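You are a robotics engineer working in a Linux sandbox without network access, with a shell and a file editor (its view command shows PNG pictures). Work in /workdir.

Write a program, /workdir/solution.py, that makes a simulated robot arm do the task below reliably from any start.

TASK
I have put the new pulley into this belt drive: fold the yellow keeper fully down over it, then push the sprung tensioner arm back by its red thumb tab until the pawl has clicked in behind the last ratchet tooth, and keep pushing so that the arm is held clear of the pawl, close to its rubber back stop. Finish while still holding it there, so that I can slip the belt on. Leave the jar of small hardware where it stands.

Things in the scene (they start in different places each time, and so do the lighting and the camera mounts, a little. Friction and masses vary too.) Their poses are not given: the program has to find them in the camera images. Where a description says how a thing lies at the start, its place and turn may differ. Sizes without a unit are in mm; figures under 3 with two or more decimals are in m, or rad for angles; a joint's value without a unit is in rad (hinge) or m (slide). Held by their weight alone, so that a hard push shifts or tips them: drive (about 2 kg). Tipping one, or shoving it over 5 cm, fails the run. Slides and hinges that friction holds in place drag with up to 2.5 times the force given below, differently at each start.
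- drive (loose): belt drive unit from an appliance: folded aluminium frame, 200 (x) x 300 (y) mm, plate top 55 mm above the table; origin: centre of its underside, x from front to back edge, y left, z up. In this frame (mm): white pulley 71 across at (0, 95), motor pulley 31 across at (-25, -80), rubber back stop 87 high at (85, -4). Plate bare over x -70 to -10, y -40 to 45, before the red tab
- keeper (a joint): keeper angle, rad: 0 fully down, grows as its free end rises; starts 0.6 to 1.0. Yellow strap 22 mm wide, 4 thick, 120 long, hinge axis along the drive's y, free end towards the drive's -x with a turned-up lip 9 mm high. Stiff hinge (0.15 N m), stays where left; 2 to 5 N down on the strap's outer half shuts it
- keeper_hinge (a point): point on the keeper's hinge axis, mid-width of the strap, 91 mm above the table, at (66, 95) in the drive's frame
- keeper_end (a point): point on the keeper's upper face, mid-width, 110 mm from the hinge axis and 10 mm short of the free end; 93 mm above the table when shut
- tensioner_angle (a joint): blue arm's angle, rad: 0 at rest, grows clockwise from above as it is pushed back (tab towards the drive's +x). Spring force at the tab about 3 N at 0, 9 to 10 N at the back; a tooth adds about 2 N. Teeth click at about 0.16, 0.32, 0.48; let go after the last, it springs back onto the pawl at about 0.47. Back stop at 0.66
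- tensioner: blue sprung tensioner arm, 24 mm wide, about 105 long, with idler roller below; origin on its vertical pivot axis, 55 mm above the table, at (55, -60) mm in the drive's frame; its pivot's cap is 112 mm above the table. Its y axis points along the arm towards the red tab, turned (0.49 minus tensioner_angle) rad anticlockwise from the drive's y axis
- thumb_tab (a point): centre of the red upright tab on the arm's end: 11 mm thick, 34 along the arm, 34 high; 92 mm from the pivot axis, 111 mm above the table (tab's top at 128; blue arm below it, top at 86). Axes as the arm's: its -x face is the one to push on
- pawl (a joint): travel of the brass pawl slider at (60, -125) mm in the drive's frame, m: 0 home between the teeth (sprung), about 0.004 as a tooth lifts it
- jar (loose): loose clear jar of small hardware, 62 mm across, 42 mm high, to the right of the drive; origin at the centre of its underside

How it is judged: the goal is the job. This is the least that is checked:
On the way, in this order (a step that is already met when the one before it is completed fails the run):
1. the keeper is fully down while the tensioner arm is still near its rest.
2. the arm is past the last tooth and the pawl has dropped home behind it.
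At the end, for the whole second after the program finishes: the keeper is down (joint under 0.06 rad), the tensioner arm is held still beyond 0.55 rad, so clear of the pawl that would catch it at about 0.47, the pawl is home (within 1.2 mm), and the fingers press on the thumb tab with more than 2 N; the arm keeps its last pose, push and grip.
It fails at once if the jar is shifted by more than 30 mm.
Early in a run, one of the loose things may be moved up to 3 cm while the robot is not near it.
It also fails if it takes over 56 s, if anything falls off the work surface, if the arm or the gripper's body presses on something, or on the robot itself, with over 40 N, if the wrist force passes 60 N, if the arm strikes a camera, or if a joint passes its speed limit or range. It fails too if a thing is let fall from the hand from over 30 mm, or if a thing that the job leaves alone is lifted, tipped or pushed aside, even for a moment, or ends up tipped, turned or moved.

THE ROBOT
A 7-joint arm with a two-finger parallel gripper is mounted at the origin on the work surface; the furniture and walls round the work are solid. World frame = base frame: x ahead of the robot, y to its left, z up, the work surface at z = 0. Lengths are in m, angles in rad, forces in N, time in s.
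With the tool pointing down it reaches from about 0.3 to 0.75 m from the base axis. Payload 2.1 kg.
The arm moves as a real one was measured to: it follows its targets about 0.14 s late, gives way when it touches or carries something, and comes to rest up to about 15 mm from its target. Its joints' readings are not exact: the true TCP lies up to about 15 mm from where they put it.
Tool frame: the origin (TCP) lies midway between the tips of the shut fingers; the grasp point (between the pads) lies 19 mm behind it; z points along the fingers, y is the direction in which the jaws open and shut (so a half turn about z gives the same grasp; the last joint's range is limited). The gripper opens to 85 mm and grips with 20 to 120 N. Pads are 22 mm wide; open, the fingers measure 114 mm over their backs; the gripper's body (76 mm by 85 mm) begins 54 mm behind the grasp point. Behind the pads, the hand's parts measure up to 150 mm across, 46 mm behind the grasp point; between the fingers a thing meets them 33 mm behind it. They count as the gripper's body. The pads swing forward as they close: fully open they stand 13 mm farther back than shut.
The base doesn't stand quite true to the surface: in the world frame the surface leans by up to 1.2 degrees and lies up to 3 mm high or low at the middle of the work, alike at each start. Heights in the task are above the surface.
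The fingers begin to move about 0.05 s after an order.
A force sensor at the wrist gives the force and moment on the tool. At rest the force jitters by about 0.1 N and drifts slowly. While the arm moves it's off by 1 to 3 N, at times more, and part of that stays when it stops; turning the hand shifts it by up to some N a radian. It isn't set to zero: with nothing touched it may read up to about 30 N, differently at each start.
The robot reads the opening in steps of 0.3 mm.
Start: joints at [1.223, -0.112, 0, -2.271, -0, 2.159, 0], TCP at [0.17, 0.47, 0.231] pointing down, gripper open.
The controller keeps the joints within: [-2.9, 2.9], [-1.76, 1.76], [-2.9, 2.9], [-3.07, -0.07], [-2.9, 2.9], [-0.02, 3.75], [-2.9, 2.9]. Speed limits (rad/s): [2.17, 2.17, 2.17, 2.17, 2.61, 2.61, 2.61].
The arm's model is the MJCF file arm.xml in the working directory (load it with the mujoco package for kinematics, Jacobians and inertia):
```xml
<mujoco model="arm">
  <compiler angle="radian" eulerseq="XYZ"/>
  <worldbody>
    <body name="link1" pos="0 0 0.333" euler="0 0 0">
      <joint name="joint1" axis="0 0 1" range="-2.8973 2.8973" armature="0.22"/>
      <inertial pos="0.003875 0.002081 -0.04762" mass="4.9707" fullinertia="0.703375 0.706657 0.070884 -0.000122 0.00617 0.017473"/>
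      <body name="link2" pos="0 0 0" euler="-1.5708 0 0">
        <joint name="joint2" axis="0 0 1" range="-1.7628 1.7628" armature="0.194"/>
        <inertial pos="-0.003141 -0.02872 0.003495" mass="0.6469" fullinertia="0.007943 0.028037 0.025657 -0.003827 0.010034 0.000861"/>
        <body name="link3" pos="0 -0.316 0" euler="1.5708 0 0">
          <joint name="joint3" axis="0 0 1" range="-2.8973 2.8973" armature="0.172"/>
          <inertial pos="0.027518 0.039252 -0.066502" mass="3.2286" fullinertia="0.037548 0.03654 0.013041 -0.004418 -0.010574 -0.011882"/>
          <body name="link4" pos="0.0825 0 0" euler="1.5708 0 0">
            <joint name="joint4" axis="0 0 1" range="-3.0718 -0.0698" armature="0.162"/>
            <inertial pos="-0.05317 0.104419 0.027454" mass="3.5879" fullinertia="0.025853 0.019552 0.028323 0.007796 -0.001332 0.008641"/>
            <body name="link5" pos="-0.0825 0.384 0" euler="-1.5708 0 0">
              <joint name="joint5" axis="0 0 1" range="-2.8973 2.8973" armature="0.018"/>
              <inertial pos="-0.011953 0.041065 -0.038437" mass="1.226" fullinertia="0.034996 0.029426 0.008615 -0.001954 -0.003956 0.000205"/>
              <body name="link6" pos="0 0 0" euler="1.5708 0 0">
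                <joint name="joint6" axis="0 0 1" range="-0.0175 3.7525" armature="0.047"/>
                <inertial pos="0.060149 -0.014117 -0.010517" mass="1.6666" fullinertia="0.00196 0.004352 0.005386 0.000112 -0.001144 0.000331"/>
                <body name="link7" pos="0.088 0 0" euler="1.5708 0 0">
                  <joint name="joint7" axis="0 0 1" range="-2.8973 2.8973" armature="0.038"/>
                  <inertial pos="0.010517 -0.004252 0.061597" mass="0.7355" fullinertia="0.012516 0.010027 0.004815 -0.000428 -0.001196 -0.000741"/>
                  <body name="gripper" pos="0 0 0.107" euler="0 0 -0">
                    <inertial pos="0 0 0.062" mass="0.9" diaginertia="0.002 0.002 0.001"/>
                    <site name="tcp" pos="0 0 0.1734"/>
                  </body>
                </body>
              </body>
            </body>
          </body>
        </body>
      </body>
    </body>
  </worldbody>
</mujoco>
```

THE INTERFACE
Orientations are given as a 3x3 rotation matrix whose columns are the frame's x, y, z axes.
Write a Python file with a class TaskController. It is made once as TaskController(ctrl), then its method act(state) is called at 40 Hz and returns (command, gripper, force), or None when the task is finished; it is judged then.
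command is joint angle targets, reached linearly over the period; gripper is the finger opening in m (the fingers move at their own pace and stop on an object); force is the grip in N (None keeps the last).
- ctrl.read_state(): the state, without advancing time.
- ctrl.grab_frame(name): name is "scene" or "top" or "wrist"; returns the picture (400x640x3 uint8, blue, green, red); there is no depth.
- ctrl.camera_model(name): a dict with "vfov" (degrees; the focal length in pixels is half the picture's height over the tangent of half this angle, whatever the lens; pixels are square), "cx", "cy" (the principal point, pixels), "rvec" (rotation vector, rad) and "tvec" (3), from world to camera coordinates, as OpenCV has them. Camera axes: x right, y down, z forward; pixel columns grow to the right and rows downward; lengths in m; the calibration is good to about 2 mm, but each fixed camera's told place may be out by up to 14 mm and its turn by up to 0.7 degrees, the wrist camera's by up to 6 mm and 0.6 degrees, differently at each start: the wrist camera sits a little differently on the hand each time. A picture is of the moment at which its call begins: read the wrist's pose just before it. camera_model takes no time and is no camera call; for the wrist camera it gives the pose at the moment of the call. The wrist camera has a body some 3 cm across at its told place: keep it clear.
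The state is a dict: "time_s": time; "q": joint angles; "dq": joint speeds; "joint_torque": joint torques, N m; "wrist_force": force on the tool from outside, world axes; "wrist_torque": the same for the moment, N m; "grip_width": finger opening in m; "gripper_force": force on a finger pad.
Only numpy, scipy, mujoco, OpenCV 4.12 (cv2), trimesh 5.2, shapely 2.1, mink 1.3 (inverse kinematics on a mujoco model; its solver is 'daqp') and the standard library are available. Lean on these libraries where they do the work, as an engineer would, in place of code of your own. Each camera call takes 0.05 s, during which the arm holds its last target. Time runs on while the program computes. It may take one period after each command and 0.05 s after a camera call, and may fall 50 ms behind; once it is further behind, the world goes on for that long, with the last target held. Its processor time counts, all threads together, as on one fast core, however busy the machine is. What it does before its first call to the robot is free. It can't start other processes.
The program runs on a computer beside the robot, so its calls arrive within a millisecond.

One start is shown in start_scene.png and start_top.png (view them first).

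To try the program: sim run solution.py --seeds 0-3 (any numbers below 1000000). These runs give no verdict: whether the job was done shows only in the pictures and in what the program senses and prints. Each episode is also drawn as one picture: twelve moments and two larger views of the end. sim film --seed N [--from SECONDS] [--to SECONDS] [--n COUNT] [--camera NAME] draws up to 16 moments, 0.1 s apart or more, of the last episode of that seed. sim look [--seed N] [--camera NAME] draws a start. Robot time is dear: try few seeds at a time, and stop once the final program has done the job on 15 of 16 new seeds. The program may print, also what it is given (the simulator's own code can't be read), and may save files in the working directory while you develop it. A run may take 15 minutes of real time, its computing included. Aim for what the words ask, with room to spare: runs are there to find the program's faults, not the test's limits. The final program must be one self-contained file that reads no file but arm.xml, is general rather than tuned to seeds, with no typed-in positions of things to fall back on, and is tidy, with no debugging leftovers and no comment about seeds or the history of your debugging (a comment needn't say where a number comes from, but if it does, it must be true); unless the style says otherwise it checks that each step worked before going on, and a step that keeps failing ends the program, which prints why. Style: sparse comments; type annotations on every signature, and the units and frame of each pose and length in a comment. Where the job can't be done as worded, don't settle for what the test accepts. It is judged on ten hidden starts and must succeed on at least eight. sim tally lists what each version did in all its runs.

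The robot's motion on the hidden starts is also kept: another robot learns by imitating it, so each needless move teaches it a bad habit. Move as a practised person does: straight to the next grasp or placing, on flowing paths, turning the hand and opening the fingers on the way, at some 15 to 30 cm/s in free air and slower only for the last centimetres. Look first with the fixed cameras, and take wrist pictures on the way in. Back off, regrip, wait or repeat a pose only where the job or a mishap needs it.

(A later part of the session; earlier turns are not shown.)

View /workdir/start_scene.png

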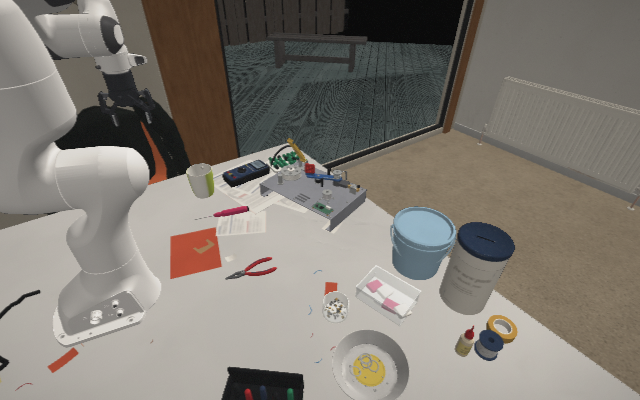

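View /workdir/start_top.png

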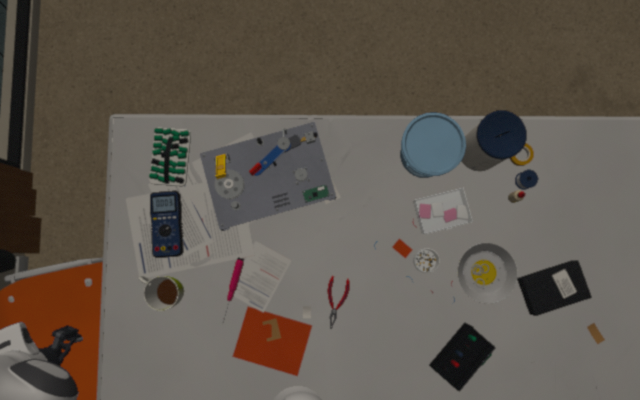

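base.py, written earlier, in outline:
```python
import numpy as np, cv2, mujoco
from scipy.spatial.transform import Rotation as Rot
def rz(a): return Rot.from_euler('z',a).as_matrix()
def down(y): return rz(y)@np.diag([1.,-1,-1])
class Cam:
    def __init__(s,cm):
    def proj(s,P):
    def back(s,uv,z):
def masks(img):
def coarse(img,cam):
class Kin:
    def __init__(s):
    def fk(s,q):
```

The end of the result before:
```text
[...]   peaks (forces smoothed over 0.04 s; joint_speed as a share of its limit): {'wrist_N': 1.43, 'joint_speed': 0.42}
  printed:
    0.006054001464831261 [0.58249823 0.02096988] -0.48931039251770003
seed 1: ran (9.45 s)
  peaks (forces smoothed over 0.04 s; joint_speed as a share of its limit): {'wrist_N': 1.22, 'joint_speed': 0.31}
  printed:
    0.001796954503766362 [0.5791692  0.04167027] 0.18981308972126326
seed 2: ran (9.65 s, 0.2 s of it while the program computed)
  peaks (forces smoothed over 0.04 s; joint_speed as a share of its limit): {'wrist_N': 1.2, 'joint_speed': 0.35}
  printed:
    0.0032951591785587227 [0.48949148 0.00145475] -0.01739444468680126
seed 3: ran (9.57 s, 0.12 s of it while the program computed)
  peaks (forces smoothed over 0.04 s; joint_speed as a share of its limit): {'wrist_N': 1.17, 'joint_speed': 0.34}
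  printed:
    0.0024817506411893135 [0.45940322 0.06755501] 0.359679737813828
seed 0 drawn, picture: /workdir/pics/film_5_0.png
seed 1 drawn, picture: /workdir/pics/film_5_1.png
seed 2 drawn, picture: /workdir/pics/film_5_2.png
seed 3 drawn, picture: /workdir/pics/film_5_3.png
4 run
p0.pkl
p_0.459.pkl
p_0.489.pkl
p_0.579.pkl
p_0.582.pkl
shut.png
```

```bash
cd /workdir; cat > v.py <<'E'
import pickle,glob,cv2,numpy as np
from base import *
k=Kin()
for n,f in enumerate(sorted(glob.glob('d/p_*.pkl'))):
    pose,fr,log=pickle.load(open(f,'rb'))
    W=[x[3] for x in fr if x[0]=='wrist']
    cv2.imwrite(f'm{n}.png',cv2.convertScaleAbs(np.vstack([np.hstack(W[:3]),np.hstack(W[3:6])]),alpha=1.4))
    for x in fr:
        if x[0]=='wrist':
            c=Cam(x[2]); p,R=k.fk(x[1]['q']); print(np.round(R.T@(-c.R.T@c.t-p),4),np.round(Rot.from_matrix(R.T@c.R.T).as_rotvec(),4),round(c.f,1),c.c.round(1))
    if n==0:
      for st,q in log[::6]: print(round(st['time_s'],2),np.round((k.fk(st['q'])[0]-k.fk(q)[0])*1e3,1),np.round(st['q']-q,4),st['wrist_force'].round(1))
E
python v.py
```

View /workdir/m0.png

View /workdir/m3.png

```text
[-0.0806 -0.0235 -0.143 ] [-0.2509  0.2514 -1.5565] 447.2 [318.7 204.3]
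[-0.0806 -0.0235 -0.143 ] [-0.2509  0.2514 -1.5565] 447.2 [318.7 204.3]
[-0.0806 -0.0235 -0.1431] [-0.2509  0.2514 -1.5565] 447.2 [318.7 204.3]
[-0.0806 -0.0235 -0.143 ] [-0.2509  0.2514 -1.5565] 447.2 [318.7 204.3]
[-0.0806 -0.0235 -0.143 ] [-0.2509  0.2514 -1.5565] 447.2 [318.7 204.3]
[-0.0806 -0.0235 -0.143 ] [-0.2509  0.2514 -1.5565] 447.2 [318.7 204.3]
0.0 [-0.1  0.1 -0. ] [ 0.0002  0.0002  0.0001  0.0002  0.0002  0.0001 -0.0002] [3.3 0.1 0.5]
0.3 [-5.2  5.9 -1.5] [ 0.0077  0.0127  0.0059  0.0101  0.0012  0.0026 -0.0045] [2.9 0.3 0.2]
0.45 [-13.1  17.8  -5. ] [ 0.0251  0.0403  0.0118  0.0311  0.0045  0.0089 -0.0143] [2.3 0.2 0.1]
0.6 [-18.6  30.1 -10.8] [ 0.0408  0.0748  0.0167  0.0532  0.011   0.0165 -0.0267] [2.4 1.2 0.2]
0.75 [-21.6  38.2 -14.6] [ 0.0495  0.0957  0.022   0.0641  0.0217  0.0209 -0.0371] [ 3.   0.7 -0.1]
0.9 [-23.2  42.2 -14.8] [ 0.0556  0.0972  0.0262  0.0617  0.0305  0.0228 -0.044 ] [ 3.5  1.2 -0.7]
1.05 [-24.   43.2 -13.7] [ 0.06    0.0857  0.0292  0.0493  0.0336  0.024  -0.0461] [ 3.2  0.5 -1.1]
1.2 [-24.3  42.2 -12.7] [ 0.0617  0.068   0.0307  0.0315  0.0339  0.0252 -0.046 ] [ 3.1 -0.3 -0.4]
1.35 [-23.8  39.9 -12.4] [ 0.0596  0.0485  0.0306  0.012   0.0321  0.0267 -0.0449] [ 3.4 -0.8  1.5]
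1.5 [-23.7  35.5 -14.1] [ 0.0536  0.0263  0.0286 -0.0145  0.0282  0.0335 -0.0429] [ 3.  -0.5 -0.6]
1.65 [-22.9  29.9 -15.2] [ 0.0451  0.0068  0.0245 -0.0356  0.0233  0.0373 -0.0403] [ 3.  -0.6  0.2]
1.8 [-20.5  24.  -12.8] [ 0.0361 -0.01    0.0181 -0.0452  0.0188  0.0353 -0.0368] [ 4.1 -1.4 -0.1]
1.95 [-17.   16.8  -8.3] [ 0.0269 -0.0246  0.0091 -0.047   0.0155  0.0301 -0.0327] [ 4.3 -2.3  0.3]
2.1 [-11.4   8.5  -4. ] [ 0.017  -0.0292 -0.0024 -0.0398  0.0144  0.0241 -0.0286] [ 3.1 -1.5  0.5]
2.25 [-5.7  2.5 -2.2] [ 0.0098 -0.0231 -0.0111 -0.0286  0.0144  0.0202 -0.0251] [ 3.8 -0.9  0.4]
2.4 [-4.5  2.4 -2.9] [ 0.0095 -0.0176 -0.0117 -0.025   0.0144  0.0199 -0.0213] [ 3.3 -0.7  0.4]
2.55 [-4.3  2.4 -3.8] [ 0.0095 -0.0146 -0.0117 -0.0241  0.0144  0.0199 -0.0201] [ 3.5 -0.9  0. ]
2.75 [-4.6  2.9 -2.4] [ 0.01   -0.0157 -0.0105 -0.0215  0.0143  0.016  -0.0183] [ 3.4 -0.7 -0. ]
2.9 [-7.7  6.1  7.1] [ 0.0132 -0.026  -0.002  -0.0068  0.0132 -0.0104 -0.0078] [ 3.3 -0.7  0.4]
3.05 [-10.4   9.4  18. ] [ 0.018  -0.0349  0.0057  0.014   0.0104 -0.0457  0.0093] [ 3.1 -0.8  0.9]
3.2 [-9.  10.8 21.8] [ 0.0212 -0.0354  0.0066  0.0239  0.0056 -0.0565  0.0278] [ 3.6 -0.7  0.6]
3.35 [-6.9  8.9 16.6] [ 0.0205 -0.0268  0.003   0.0192  0.0005 -0.0464  0.0321] [ 3.5 -1.  -0.5]
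3.5 [-3.8  4.5  5.8] [ 0.0173 -0.0086 -0.0047  0.0093 -0.0014 -0.0232  0.0242] [ 3.6 -1.3 -0.5]
3.65 [-2.1  2.2 -0.4] [ 0.0156  0.0039 -0.0087  0.0057 -0.0014 -0.0113  0.019 ] [ 3.6 -1.1 -0.3]
3.8 [-1.8  2.2 -0.7] [ 0.0156  0.0047 -0.0087  0.0057 -0.0014 -0.0102  0.0189] [ 3.3 -0.8  0.1]
3.95 [-1.8  2.3 -0.7] [ 0.0156  0.0047 -0.0087  0.0057 -0.0014 -0.01    0.0189] [ 3.3 -0.6 -0.1]
4.15 [-3.6  5.4 -2.6] [ 0.0185  0.0052 -0.0048  0.0004 -0.0007 -0.0046  0.0256] [ 3.2 -0.6 -0. ]
4.3 [-8.8 13.3 -8.9] [ 0.0256  0.0059  0.0053 -0.0168  0.0012  0.0125  0.0417] [ 3.2 -0.1  0.1]
4.45 [-11.3  18.4 -14.8] [ 0.0285  0.005   0.0108 -0.0353  0.0027  0.0347  0.0504] [ 2.8 -0.2  0.2]
4.6 [-10.   17.6 -15.7] [ 0.0257  0.0021  0.0097 -0.0413  0.0031  0.043   0.0478] [ 3.6 -0.3  0.2]
4.75 [ -6.7  12.2 -12.1] [ 0.0197 -0.0008  0.0032 -0.034   0.0028  0.0359  0.0364] [ 3.9 -1.   0. ]
4.9 [-2.1  4.7 -6.4] [ 0.0131 -0.0013 -0.0063 -0.0189  0.0028  0.0232  0.0202] [ 3.4 -1.   0.1]
5.05 [-0.8  3.  -4.6] [ 0.0118 -0.0013 -0.0088 -0.0139  0.0028  0.0192  0.0162] [ 3.5 -0.5 -0.1]
5.2 [-0.9  2.9 -4.6] [ 0.0118 -0.0013 -0.0088 -0.0139  0.0028  0.0187  0.0162] [ 3.5 -0.8 -0.3]
5.35 [-0.8  3.1 -4.5] [ 0.012  -0.0008 -0.0087 -0.013   0.0031  0.0181  0.0163] [ 3.6 -0.6 -0.2]
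5.55 [ 5.3 10.5  2.7] [ 0.0194  0.0186 -0.0049  0.0239  0.0151 -0.0016  0.0184] [ 3.7 -0.5 -0.3]
5.7 [15.3 21.2 13.1] [ 0.0323  0.0553  0.0012  0.0866  0.0358 -0.0394  0.0209] [3.5 0.7 1.6]
5.85 [23.1 23.7 14.8] [ 0.0392  0.0896  0.0048  0.1245  0.0465 -0.0599  0.0211] [ 3.8 -0.3  0.4]
6.0 [23.9 18.7 10. ] [ 0.0378  0.0985  0.004   0.1197  0.0459 -0.0545  0.0186] [ 3.  -0.7 -0.6]
6.15 [16.3  9.4  2. ] [ 0.0272  0.0805 -0.0017  0.0817  0.0344 -0.0349  0.0133] [ 3.2 -1.7 -0.3]
6.3 [ 6.5  2.  -5.1] [ 0.0149  0.0531 -0.0078  0.0382  0.0214 -0.0146  0.0084] [ 3.1 -1.4 -0.3]
6.45 [ 3.4  2.2 -5.1] [ 0.0136  0.0395 -0.0081  0.0255  0.0189 -0.0106  0.0083] [ 3.2 -0.6  0.2]
6.6 [ 3.6  2.4 -4.4] [ 0.0136  0.0371 -0.0081  0.025   0.0188 -0.0101  0.0083] [ 3.6 -0.6  0.5]
6.8 [ 1.3  1.5 -3.4] [ 0.0106  0.0272 -0.0061  0.0193  0.014  -0.0136  0.011 ] [ 3.5 -0.5  0.4]
6.95 [-12.7  -3.9   3.8] [-0.0086 -0.04    0.0068 -0.0211 -0.0214 -0.0306  0.0301] [ 3.1 -0.7 -0.1]
7.1 [-30.3 -10.5  13. ] [-0.0319 -0.1319  0.0215 -0.0853 -0.0756 -0.032   0.0574] [ 2.9 -1.1  0.2]
7.25 [-40.3 -12.4  17.4] [-0.0339 -0.1801  0.0194 -0.1278 -0.0976 -0.0183  0.0678] [ 2.7 -1.   0.5]
7.4 [-36.2 -10.4  15.6] [-0.0205 -0.1594  0.0105 -0.1218 -0.0848 -0.0027  0.0592] [ 3.3 -0.7 -0.2]
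7.55 [-19.9  -5.6   6.4] [-0.0111 -0.0811  0.0083 -0.0695 -0.0462  0.0055  0.0369] [ 4.4 -0.8 -0.7]
7.7 [-7.4 -3.4 -2.5] [-0.0074 -0.0174  0.0083 -0.025  -0.0248  0.0063  0.0254] [ 4.1 -0.7 -0.5]
7.85 [-3.8 -3.5 -4.7] [-0.007  -0.0011  0.0083 -0.0129 -0.0222  0.0063  0.0241] [ 3.7 -0.8 -0.2]
8.0 [-3.  -3.3 -3.9] [-0.007  -0.0011  0.0083 -0.0111 -0.0222  0.0063  0.0241] [ 3.3 -0.6  0.1]
[-0.0806 -0.0235 -0.1431] [-0.2509  0.2514 -1.5565] 447.2 [318.7 204.3]
[-0.0806 -0.0235 -0.1431] [-0.2509  0.2514 -1.5565] 447.2 [318.7 204.3]
[-0.0806 -0.0235 -0.1431] [-0.2509  0.2514 -1.5565] 447.2 [318.7 204.3]
[-0.0806 -0.0235 -0.1431] [-0.2509  0.2514 -1.5565] 447.2 [318.7 204.3]
[-0.0806 -0.0235 -0.143 ] [-0.2509  0.2514 -1.5565] 447.2 [318.7 204.3]
[-0.0806 -0.0235 -0.1431] [-0.2509  0.2514 -1.5565] 447.2 [318.7 204.3]
[-0.0806 -0.0235 -0.143 ] [-0.2509  0.2514 -1.5565] 447.2 [318.7 204.3]
[-0.0806 -0.0235 -0.143 ] [-0.2509  0.2514 -1.5565] 447.2 [318.7 204.3]
[-0.0806 -0.0235 -0.143 ] [-0.2509  0.2514 -1.5565] 447.2 [318.7 204.3]
[-0.0806 -0.0235 -0.143 ] [-0.2509  0.2514 -1.5565] 447.2 [318.7 204.3]
[-0.0806 -0.0235 -0.143 ] [-0.2509  0.2514 -1.5565] 447.2 [318.7 204.3]
[-0.0806 -0.0235 -0.143 ] [-0.2509  0.2514 -1.5565] 447.2 [318.7 204.3]
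[-0.0806 -0.0235 -0.143 ] [-0.2509  0.2514 -1.5565] 447.2 [318.7 204.3]
[-0.0806 -0.0235 -0.143 ] [-0.2509  0.2514 -1.5565] 447.2 [318.7 204.3]
[-0.0806 -0.0235 -0.143 ] [-0.2509  0.2514 -1.5565] 447.2 [318.7 204.3]
[-0.0806 -0.0235 -0.143 ] [-0.2509  0.2514 -1.5565] 447.2 [318.7 204.3]
[-0.0806 -0.0235 -0.143 ] [-0.2509  0.2514 -1.5565] 447.2 [318.7 204.3]
[-0.0806 -0.0235 -0.143 ] [-0.2509  0.2514 -1.5565] 447.2 [318.7 204.3]
```

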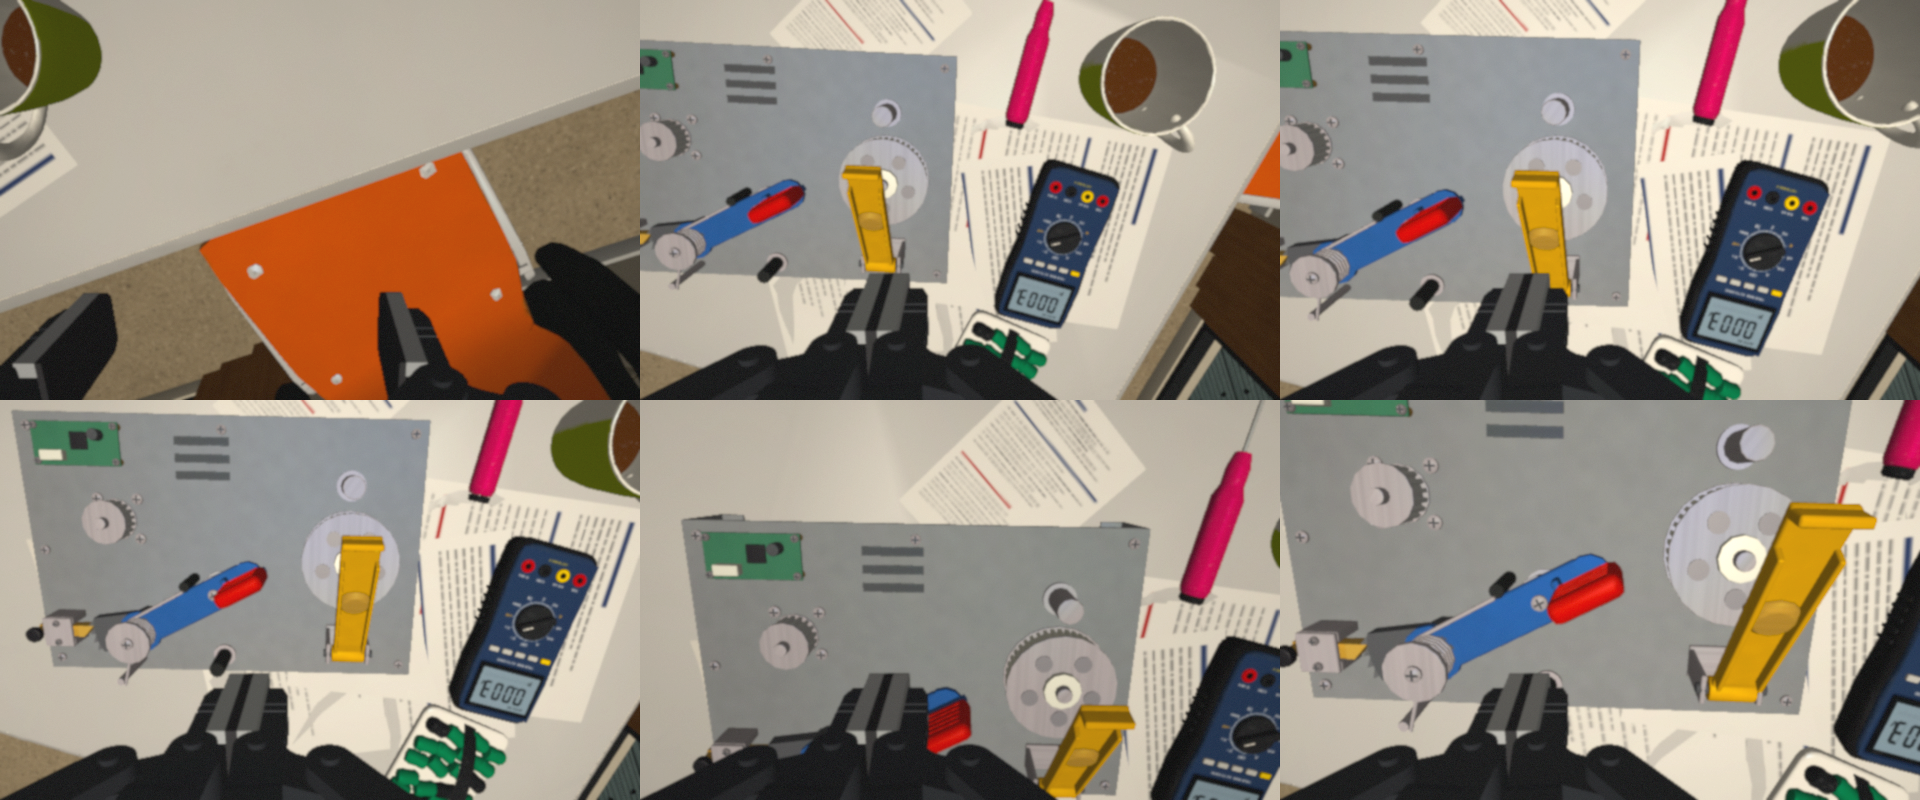

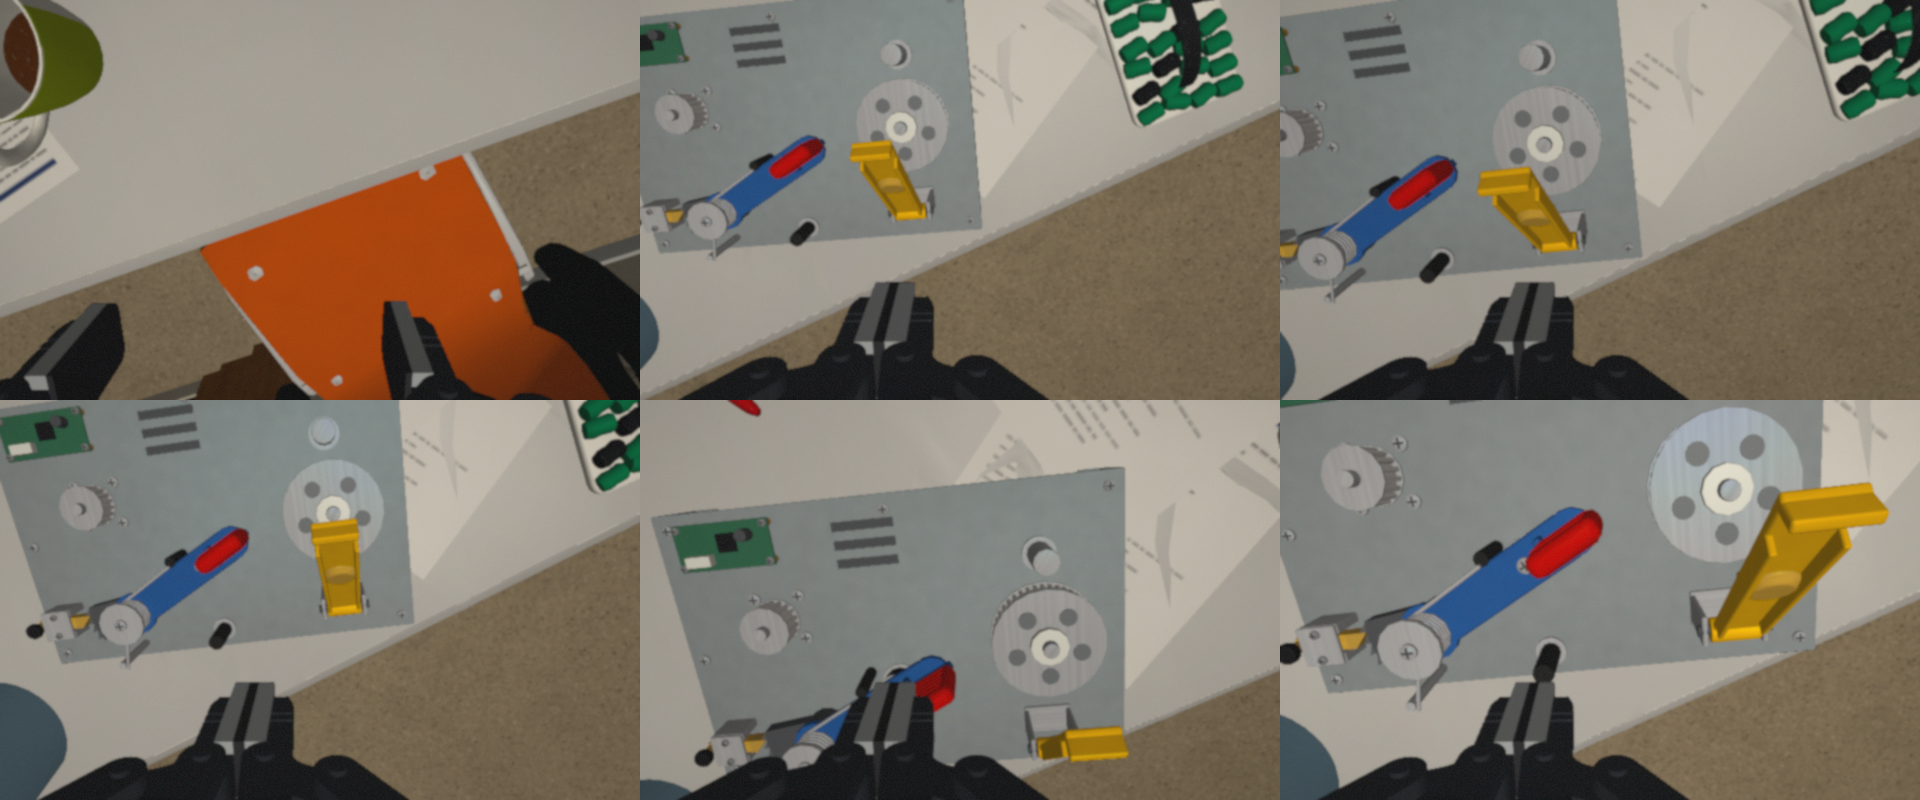

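```bash
cd /workdir; cat > v.py <<'E'
import pickle,glob,cv2,numpy as np
from base import *
rows=[];tips=[]
for n,f in enumerate(sorted(glob.glob('d/p_*.pkl'))):
    pose,fr,log=pickle.load(open(f,'rb'))
    W=[x[3] for x in fr if x[0]=='wrist']
    if n in(1,2): rows.append(cv2.resize(cv2.convertScaleAbs(W[5][40:340],alpha=1.5),None,fx=2.5,fy=2.5,interpolation=cv2.INTER_CUBIC))
    tips.append(cv2.resize(cv2.convertScaleAbs(np.max(W[1:],0)[250:370,190:310],alpha=1.5),None,fx=3.34,fy=3.34)[:400,:400])
    T=[x for x in fr if x[0]=='top']; print(pose)
    hsv=cv2.cvtColor(W[3],cv2.COLOR_BGR2HSV); M=masks(W[3])
    for k in M:
        nn,l,st,c=cv2.connectedComponentsWithStats(M[k].astype(np.uint8))
        for i in range(1,nn):
            if st[i,4]>200: print(k,st[i],np.percentile(hsv[l==i],[3,50,97],axis=0).T.tolist())
cv2.imwrite('m.png',np.vstack(rows+[np.hstack(tips)]))
E
python v.py
```

View /workdir/m.png

```text
(array([0.45940322, 0.06755501]), np.float64(0.359679737813828))
y [ 331  136   53  126 4530] [[20.0, 21.0, 22.0], [181.0, 238.0, 240.0], [103.0, 148.0, 172.0]]
r [ 214  168   52   40 1095] [[0.0, 1.0, 178.0], [177.0, 234.0, 239.0], [69.0, 136.0, 163.0]]
b [518 147  78  34 550] [[107.0, 108.0, 110.0], [131.0, 136.0, 144.0], [60.0, 62.5, 65.0]]
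b [ 143  162  114   86 2424] [[106.0, 107.0, 108.0], [145.0, 180.0, 186.0], [103.0, 115.0, 121.0]]
b [ 476  164  111  105 2178] [[107.0, 108.0, 110.0], [131.0, 135.0, 144.0], [58.0, 63.0, 64.0]]
b [528 232  38  26 330] [[107.0, 108.0, 110.0], [132.0, 136.0, 142.26], [61.0, 62.0, 63.129999999999995]]
(array([0.48949148, 0.00145475]), np.float64(-0.01739444468680126))
y [ 365  126   56  106 4084] [[19.0, 21.0, 22.0], [182.0, 231.0, 235.0], [64.0, 107.0, 130.0]]
r [ 243  140   51   41 1032] [[0.0, 1.0, 179.0], [182.93, 230.0, 235.0], [63.0, 108.0, 127.0]]
b [625  40  15 149 719] [[107.0, 109.0, 112.0], [133.0, 150.0, 170.0], [37.0, 49.0, 53.0]]
b [ 173  136  109   95 2440] [[107.0, 107.0, 109.0], [146.0, 185.0, 195.0], [76.0, 87.0, 89.0]]
(array([0.5791692 , 0.04167027]), np.float64(0.18981308972126326))
y [ 293  166   46  105 3796] [[18.0, 21.0, 23.0], [175.0, 239.0, 240.0], [106.0, 155.0, 169.0]]
r [ 183  183   53   41 1074] [[0.0, 1.0, 179.0], [166.0, 232.0, 239.0], [68.0, 133.0, 164.0]]
b [ 122  177  107   88 2176] [[105.0, 106.0, 107.0], [142.25, 181.0, 188.0], [91.0, 106.0, 109.0]]
(array([0.58249823, 0.02096988]), np.float64(-0.48931039251770003))
y [ 311  119   51   97 3729] [[20.0, 22.0, 22.0], [179.0, 233.0, 238.0], [96.0, 115.0, 150.0]]
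r [ 195  129   53   44 1020] [[0.0, 1.0, 179.0], [184.14, 232.0, 235.0], [69.57, 115.0, 130.0]]
b [ 133  127  114  104 2584] [[106.0, 107.0, 109.0], [143.0, 179.0, 188.0], [86.0, 93.0, 96.0]]
```

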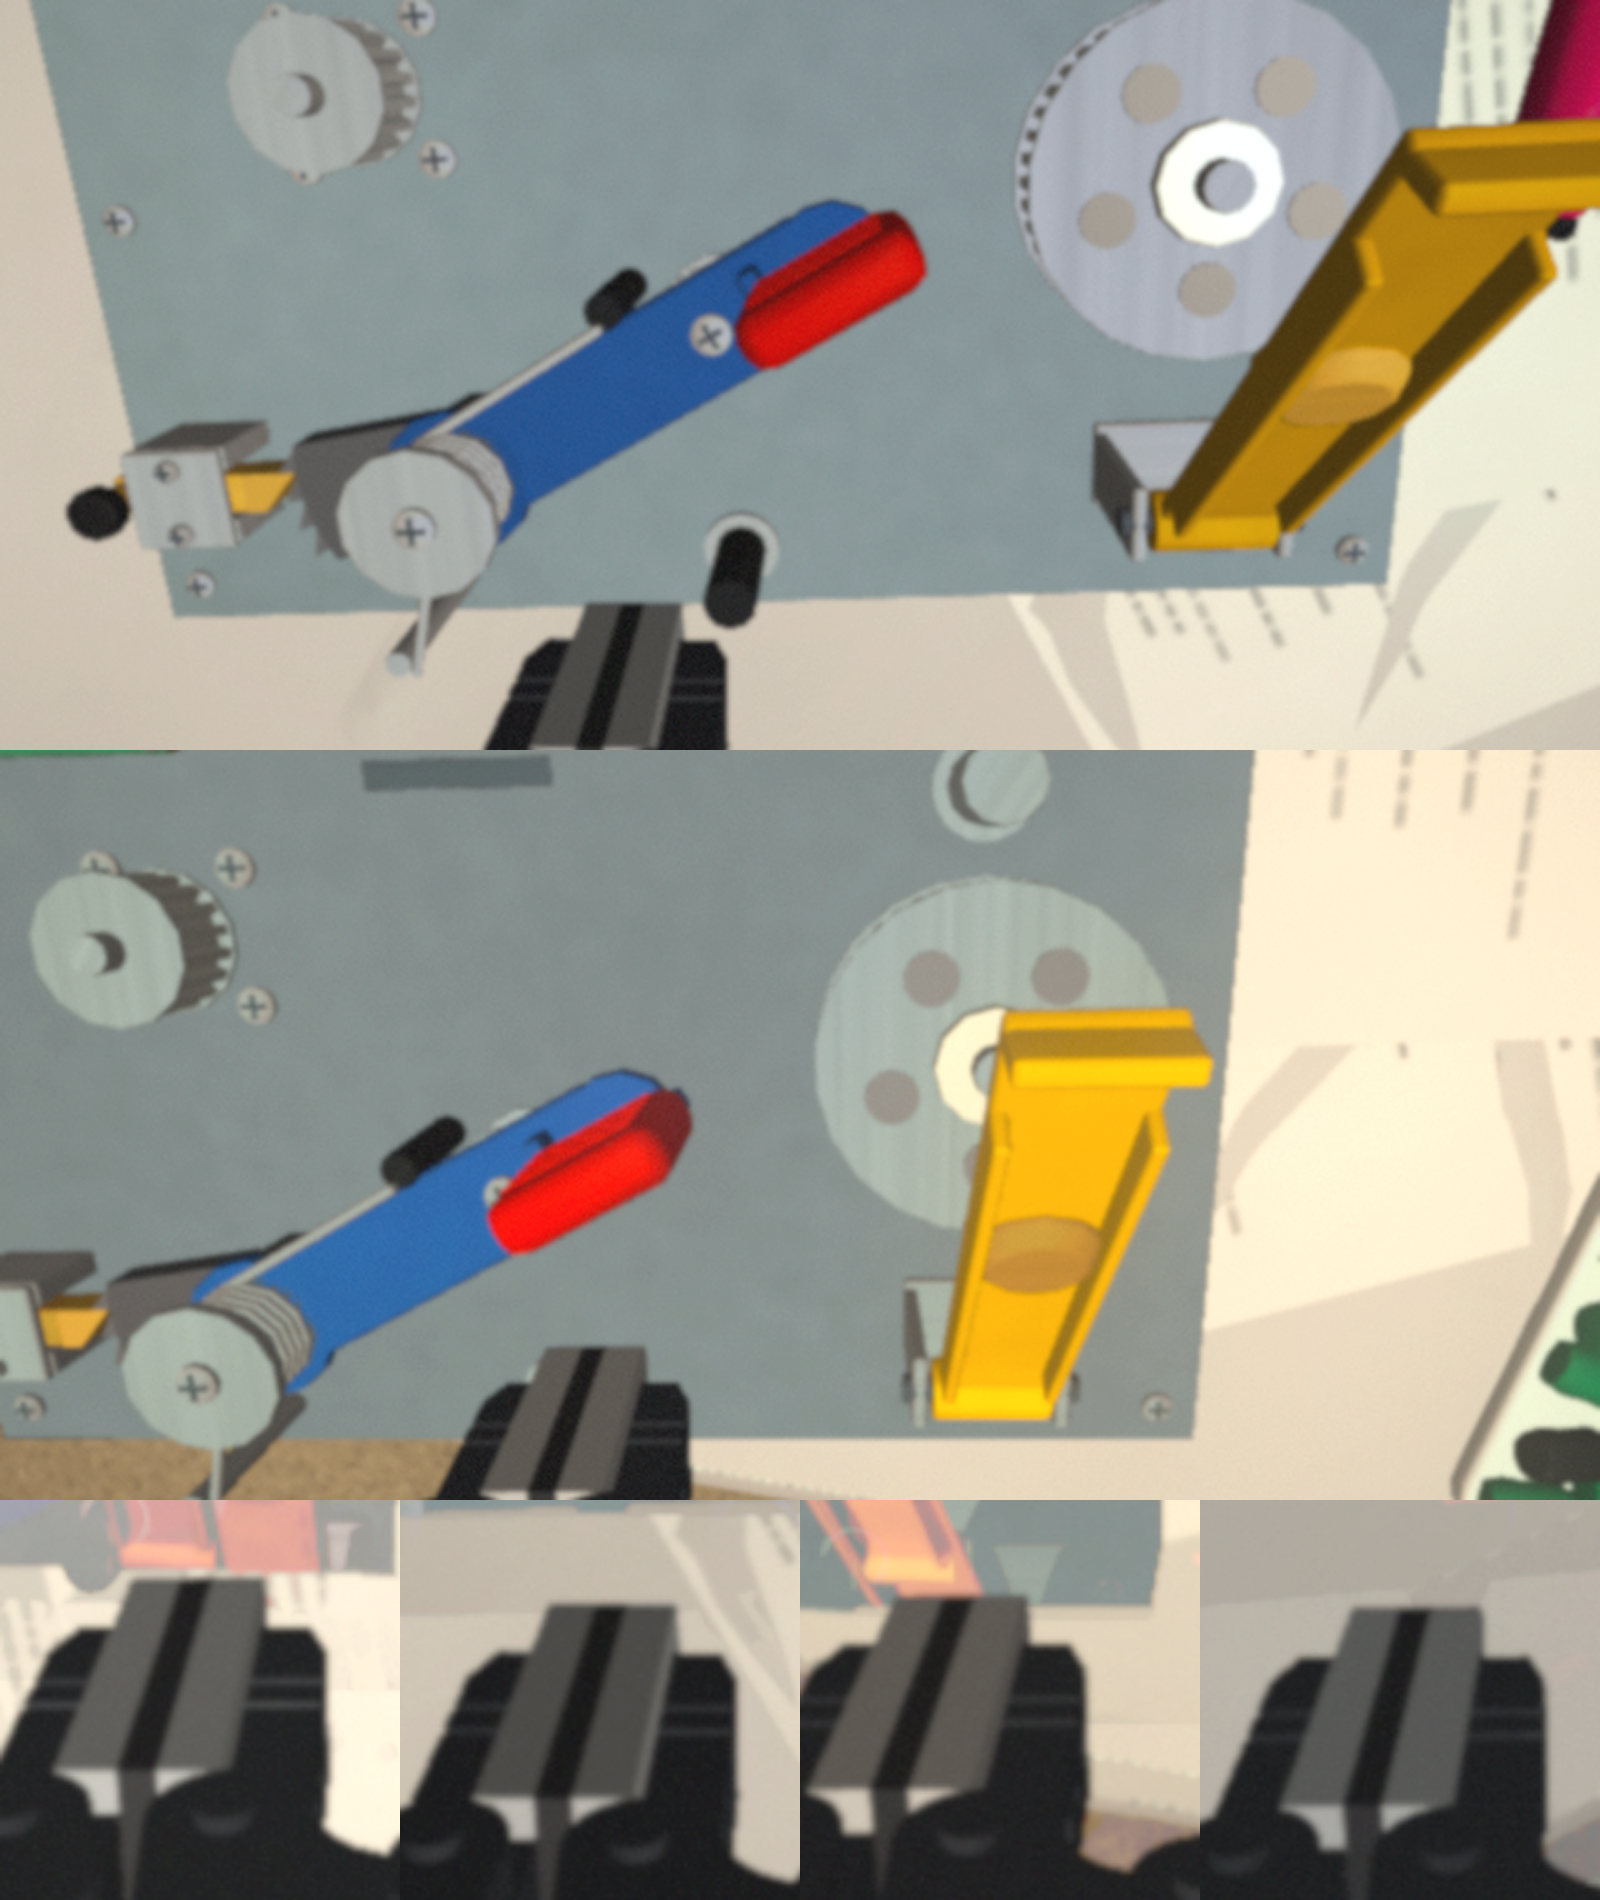

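```bash
cd /workdir; cat > vis.py <<'E'
from base import *
import itertools
def box(x,y,z): return np.array(list(itertools.product(x,y,z)))*1e-3
def rbox(x,y,z,r):
    return np.vstack([box((x[0]+a,x[1]-a),(y[0]+b,y[1]-b),(z[0]+c,z[1]-c)) for a,b,c in ((0,r,r),(r,0,r),(r,r,0),(.42*r,)*3)])
def shapes(g):
    return {'y':[box((-120,0),(-11,11),(-2,2)),box((-g[0],-g[1]),(-11,11),(-2,g[2])),box((-120,-116),(-11,11),(-2,g[3])),
            np.vstack([box((-g[4],g[4]),(-11,11),(-.4*g[4],.4*g[4])),box((-.4*g[4],.4*g[4]),(-11,11),(-g[4],g[4]))])],
       'r':[rbox((-5.5,5.5),(75,109),(g[5],73),g[6])],
       'b':[np.vstack([box((-12,12),(0,g[7]),(g[8],31)),box((-8.5,8.5),(g[7]+8.5,),(g[8],31)),box((0,),(g[7]+12,),(g[8],31))])]}
G=np.array([95,5,7,11,5,35,3,95,26.])
SH=shapes(G)
HINGE=np.array([.066,.095,.091]); PIVOT=np.array([.055,-.06,.055])
def frames(x):
    R=Rot.from_euler('ZYX',[x[3],x[6],x[7]]).as_matrix()
    K=(R@Rot.from_euler('y',x[4]).as_matrix(),x[:3]+R@HINGE); A=(R@rz(.49-x[5]),x[:3]+R@PIVOT)
    return {'y':K,'r':A,'b':A}
def project(x,cam,SH):
    F=frames(x); return {k:[cam.proj(P@F[k][0].T+F[k][1]) for P in SH[k]] for k in SH}
def outlines(img,cam,x):
    M=masks(img); pr=project(x,cam,SH); out={}
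    for k in M:
        c=np.vstack(pr[k]).mean(0)
        cs,_=cv2.findContours(M[k].astype(np.uint8),cv2.RETR_EXTERNAL,cv2.CHAIN_APPROX_NONE)
        A=cv2.contourArea(cv2.convexHull(np.vstack(pr[k]).astype(np.float32)))
        cs=[q[:,0].astype(float) for q in cs if .2*A<cv2.contourArea(q)<2*A]
        if not cs: continue
        q=min(cs,key=lambda q:np.linalg.norm(q.mean(0)-c))
        q=q[(q>1).all(1)&(q<[638,398]).all(1)]
        out[k]=q[::max(1,len(q)//120)]
    return out
def assign(pts,polys):
    best=np.full(len(pts),np.inf); ia=np.zeros(len(pts),int); ib=ia.copy(); o=0
    for P in polys:
        h=cv2.convexHull(P.astype(np.float32),returnPoints=False)[:,0]; h2=np.roll(h,-1)
        e=P[h2]-P[h]; n=np.c_[e[:,1],-e[:,0]]/(np.linalg.norm(e,axis=1)[:,None]+1e-9)
        D=pts@n.T-(P[h]*n).sum(1); j=D.argmax(1); d=D.max(1); m=d<best
        best[m]=d[m]; ia[m]=o+h[j[m]]; ib[m]=o+h2[j[m]]; o+=len(P)
    return ia,ib
def resid(pr,obs,asg):
    r=[]
    for k in obs:
        V=np.vstack(pr[k]); a,b=V[asg[k][0]],V[asg[k][1]]; e=b-a; d=obs[k]-a
        r.append((d[:,0]*e[:,1]-d[:,1]*e[:,0])/(np.linalg.norm(e,axis=1)+1e-9)+.5)
    return np.concatenate(r)
def fit(obs,cam,x0,sig,SH=SH):
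    x=x0.copy()
    for sc in (30,20,12,8,5,3,2,1.5,1,1,1,1):
        pr=project(x,cam,SH); asg={k:assign(obs[k],pr[k]) for k in obs}; r=resid(pr,obs,asg)
        J=np.stack([(resid(project(x+1e-5*e,cam,SH),obs,asg)-r)/1e-5 for e in np.eye(8)],1)
        w=1/(1+(r/sc)**2)**2/(9*sc**2)
        H=J.T@(J*w[:,None])+np.diag(sig**-2.); x-=np.linalg.solve(H,J.T@(w*r)+(x-x0)/sig**2)
    return x,r,np.sqrt(np.diag(np.linalg.inv(H)))
def draw(img,cam,x,obs,SH=SH):
    im=cv2.resize(cv2.convertScaleAbs(img,alpha=1.4),None,fx=2,fy=2)
    for k,ps in project(x,cam,SH).items():
        for P in ps: cv2.polylines(im,[cv2.convexHull(((P*2+.5)*16).astype(np.int32))],True,(0,255,0),1,cv2.LINE_AA,4)
    for k in obs:
        for p in obs[k]: cv2.circle(im,tuple((p*2+.5).astype(int)),1,(255,0,255),-1)
    return im
if __name__=='__main__':
    import pickle,glob,time
    np.set_printoptions(suppress=True,linewidth=200,precision=1)
    ims=[];D=[]
    for f in sorted(glob.glob('d/p_*.pkl')):
        (o,a),fr,log=pickle.load(open(f,'rb')); x=np.array([*o,0,a,.8,0,0,0]); print(f)
        for i in (2,3,4,5,7):
            n,st,cm,img=fr[i]; cam=Cam(cm); t=time.time(); obs=outlines(img,cam,x)
            x0=x.copy(); x0[[2,5,6,7]]=0
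            x,r,sd=fit(obs,cam,x0,np.array([.03,.03,.015 if n=='wrist' else .001,.2,.3,.003,.015,.015]))
            print(n,list(obs),x*1e3,(frames(x)['y'][1]*1e3),(np.abs(r)<1.2).mean().round(2),sd*1e3,round(time.time()-t,3))
            if n=='wrist': D.append((obs,cam,x))
            if i in(4,7): ims.append(draw(img,cam,x,obs)[200:650])
    cv2.imwrite('m.png',np.vstack([np.hstack(ims[i:i+2]) for i in (0,2,4,6)])[:,:])
    pickle.dump(D,open('d/fits.pk','wb'))
E
python vis.py
```

View /workdir/m.png

```text
d/p_0.459.pkl
top ['y', 'r', 'b'] [461.5  68.4  -0.  336.  659.2   0.   -0.9   0.7] [492.4 179.7  91.1] 0.87 [ 2.1  1.9  1.  23.9 43.9  3.  14.8 14.5] 0.039
wrist ['y', 'r', 'b'] [478.9  67.4   3.5 309.4 667.2  -0.1  -0.6   2.1] [512.9 177.8  94.8] 0.29 [ 2.4  1.7  3.7 12.6 46.7  3.  13.9 12.4] 0.038
wrist ['y', 'r', 'b'] [484.2  71.1   0.2 308.7 693.5   0.    0.3   3.9] [518.4 181.3  91.6] 0.27 [ 2.3  1.3  2.4  8.8 18.9  3.  14.2  8.6] 0.041
wrist ['y', 'r', 'b'] [490.2  76.    8.  309.7 605.2  -0.2  -5.1  12.8] [524.  185.3 100.6] 0.54 [ 1.4  1.3  1.8  7.  15.   2.9 13.1 10.1] 0.043
wrist ['y', 'r', 'b'] [489.8  75.   10.4 314.5 604.7  -0.7  -8.8   2.7] [522.5 185.3 102.3] 0.41 [ 1.3  1.   1.1  6.8 13.7  2.8 12.5  7.9] 0.043
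d/p_0.489.pkl
top ['y', 'r', 'b'] [490.4   0.3  -0.   15.6 831.9   0.   -0.5   1.6] [554.9  96.2  91.2] 0.8 [ 1.9  2.4  1.  25.6 40.7  3.  14.8 14.4] 0.042
wrist ['y', 'r', 'b'] [508.2   8.2  -4.3  36.6 844.7   0.   -4.2   4.9] [570.3 105.1  87.4] 0.62 [ 1.2  1.5  2.4  6.9 11.1  2.9 10.2  8.4] 0.044
wrist ['y', 'r', 'b'] [507.5   8.6  -0.5  37.3 845.6  -0.   -6.2   6.3] [569.4 105.4  91.5] 0.62 [ 1.1  1.4  1.7  7.  10.3  2.9  9.6  8.3] 0.041
wrist ['y', 'r', 'b'] [507.8  11.1   2.5  21.5 827.1  -0.3  -7.7  10.4] [571.  106.5  95. ] 0.48 [ 1.3  1.3  1.8  9.5 14.6  3.  13.   9.4] 0.041
wrist ['y', 'r', 'b'] [507.5   8.8   7.5  26.9 819.2  -0.8  -6.4   2.6] [570.3 105.2  99.2] 0.47 [ 1.3  0.8  1.1  6.  13.2  2.8 13.1  6.8] 0.046
d/p_0.579.pkl
top ['y', 'r', 'b'] [582.7  41.1  -0.  212.  731.2  -0.   -0.9   0.5] [627.2 147.8  91.1] 0.84 [ 2.   2.   1.  22.3 36.6  3.  14.8 14.2] 0.041
wrist ['y', 'r', 'b'] [612.4  30.6   7.9 217.6 706.5  -0.1  -1.9  -0.9] [656.1 137.7  98.9] 0.3 [ 2.6  2.9  5.7 10.9 16.5  3.  12.5 12.9] 0.042
wrist ['y', 'r', 'b'] [625.4  15.7  -0.1 225.4 636.5  -0.1  -0.7   2.1] [668.4 122.8  91.1] 0.34 [ 3.1  3.3  5.  11.4 17.3  3.  11.5 12.4] 0.041
wrist ['y', 'r', 'b'] [628.1  14.6   5.  201.5 714.9  -0.1  -8.9   6. ] [673.  120.2  97.1] 0.58 [ 1.4  1.6  2.   8.4 13.6  2.9 12.  10.9] 0.043
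wrist ['y', 'r', 'b'] [625.9  16.4   8.4 189.3 704.   -0.5 -14.7  15. ] [671.8 120.5 101.8] 0.47 [ 1.2  0.8  0.7  5.7 11.1  2.8 10.6  6.3] 0.043
d/p_0.582.pkl
top ['y', 'r', 'b'] [ 582.9   18.3   -0.  -453.5  878.9   -0.    -0.3    1.4] [683.7  74.7  91.1] 0.69 [ 1.8  2.7  1.  41.2 50.3  3.  14.9 14.5] 0.041
wrist ['y', 'r', 'b'] [ 585.9   14.     0.1 -369.4  930.6   -0.2   -6.1    2.6] [681.1  78.8  91.8] 0.64 [ 1.   1.9  2.5  7.1 11.5  2.9 10.4  8.2] 0.042
wrist ['y', 'r', 'b'] [ 589.7   -6.3   -3.  -366.5  810.8   -0.2  -12.3    5.5] [684.1  58.7  89.3] 0.5 [ 1.   2.2  2.7  8.  12.7  2.9 10.7 12.5] 0.042
wrist ['y', 'r', 'b'] [ 588.     0.1    4.7 -370.6  931.1    0.    -0.9    4.5] [683.7  64.3  96.2] 0.62 [ 1.   1.6  2.   8.5 10.6  3.  10.   8.8] 0.044
wrist ['y', 'r', 'b'] [ 589.7    2.2    8.2 -389.9  930.1   -0.7  -21.1   12.9] [684.5  64.6 101.7] 0.61 [0.6 1.  0.6 4.  7.1 2.7 7.1 6. ] 0.044
```

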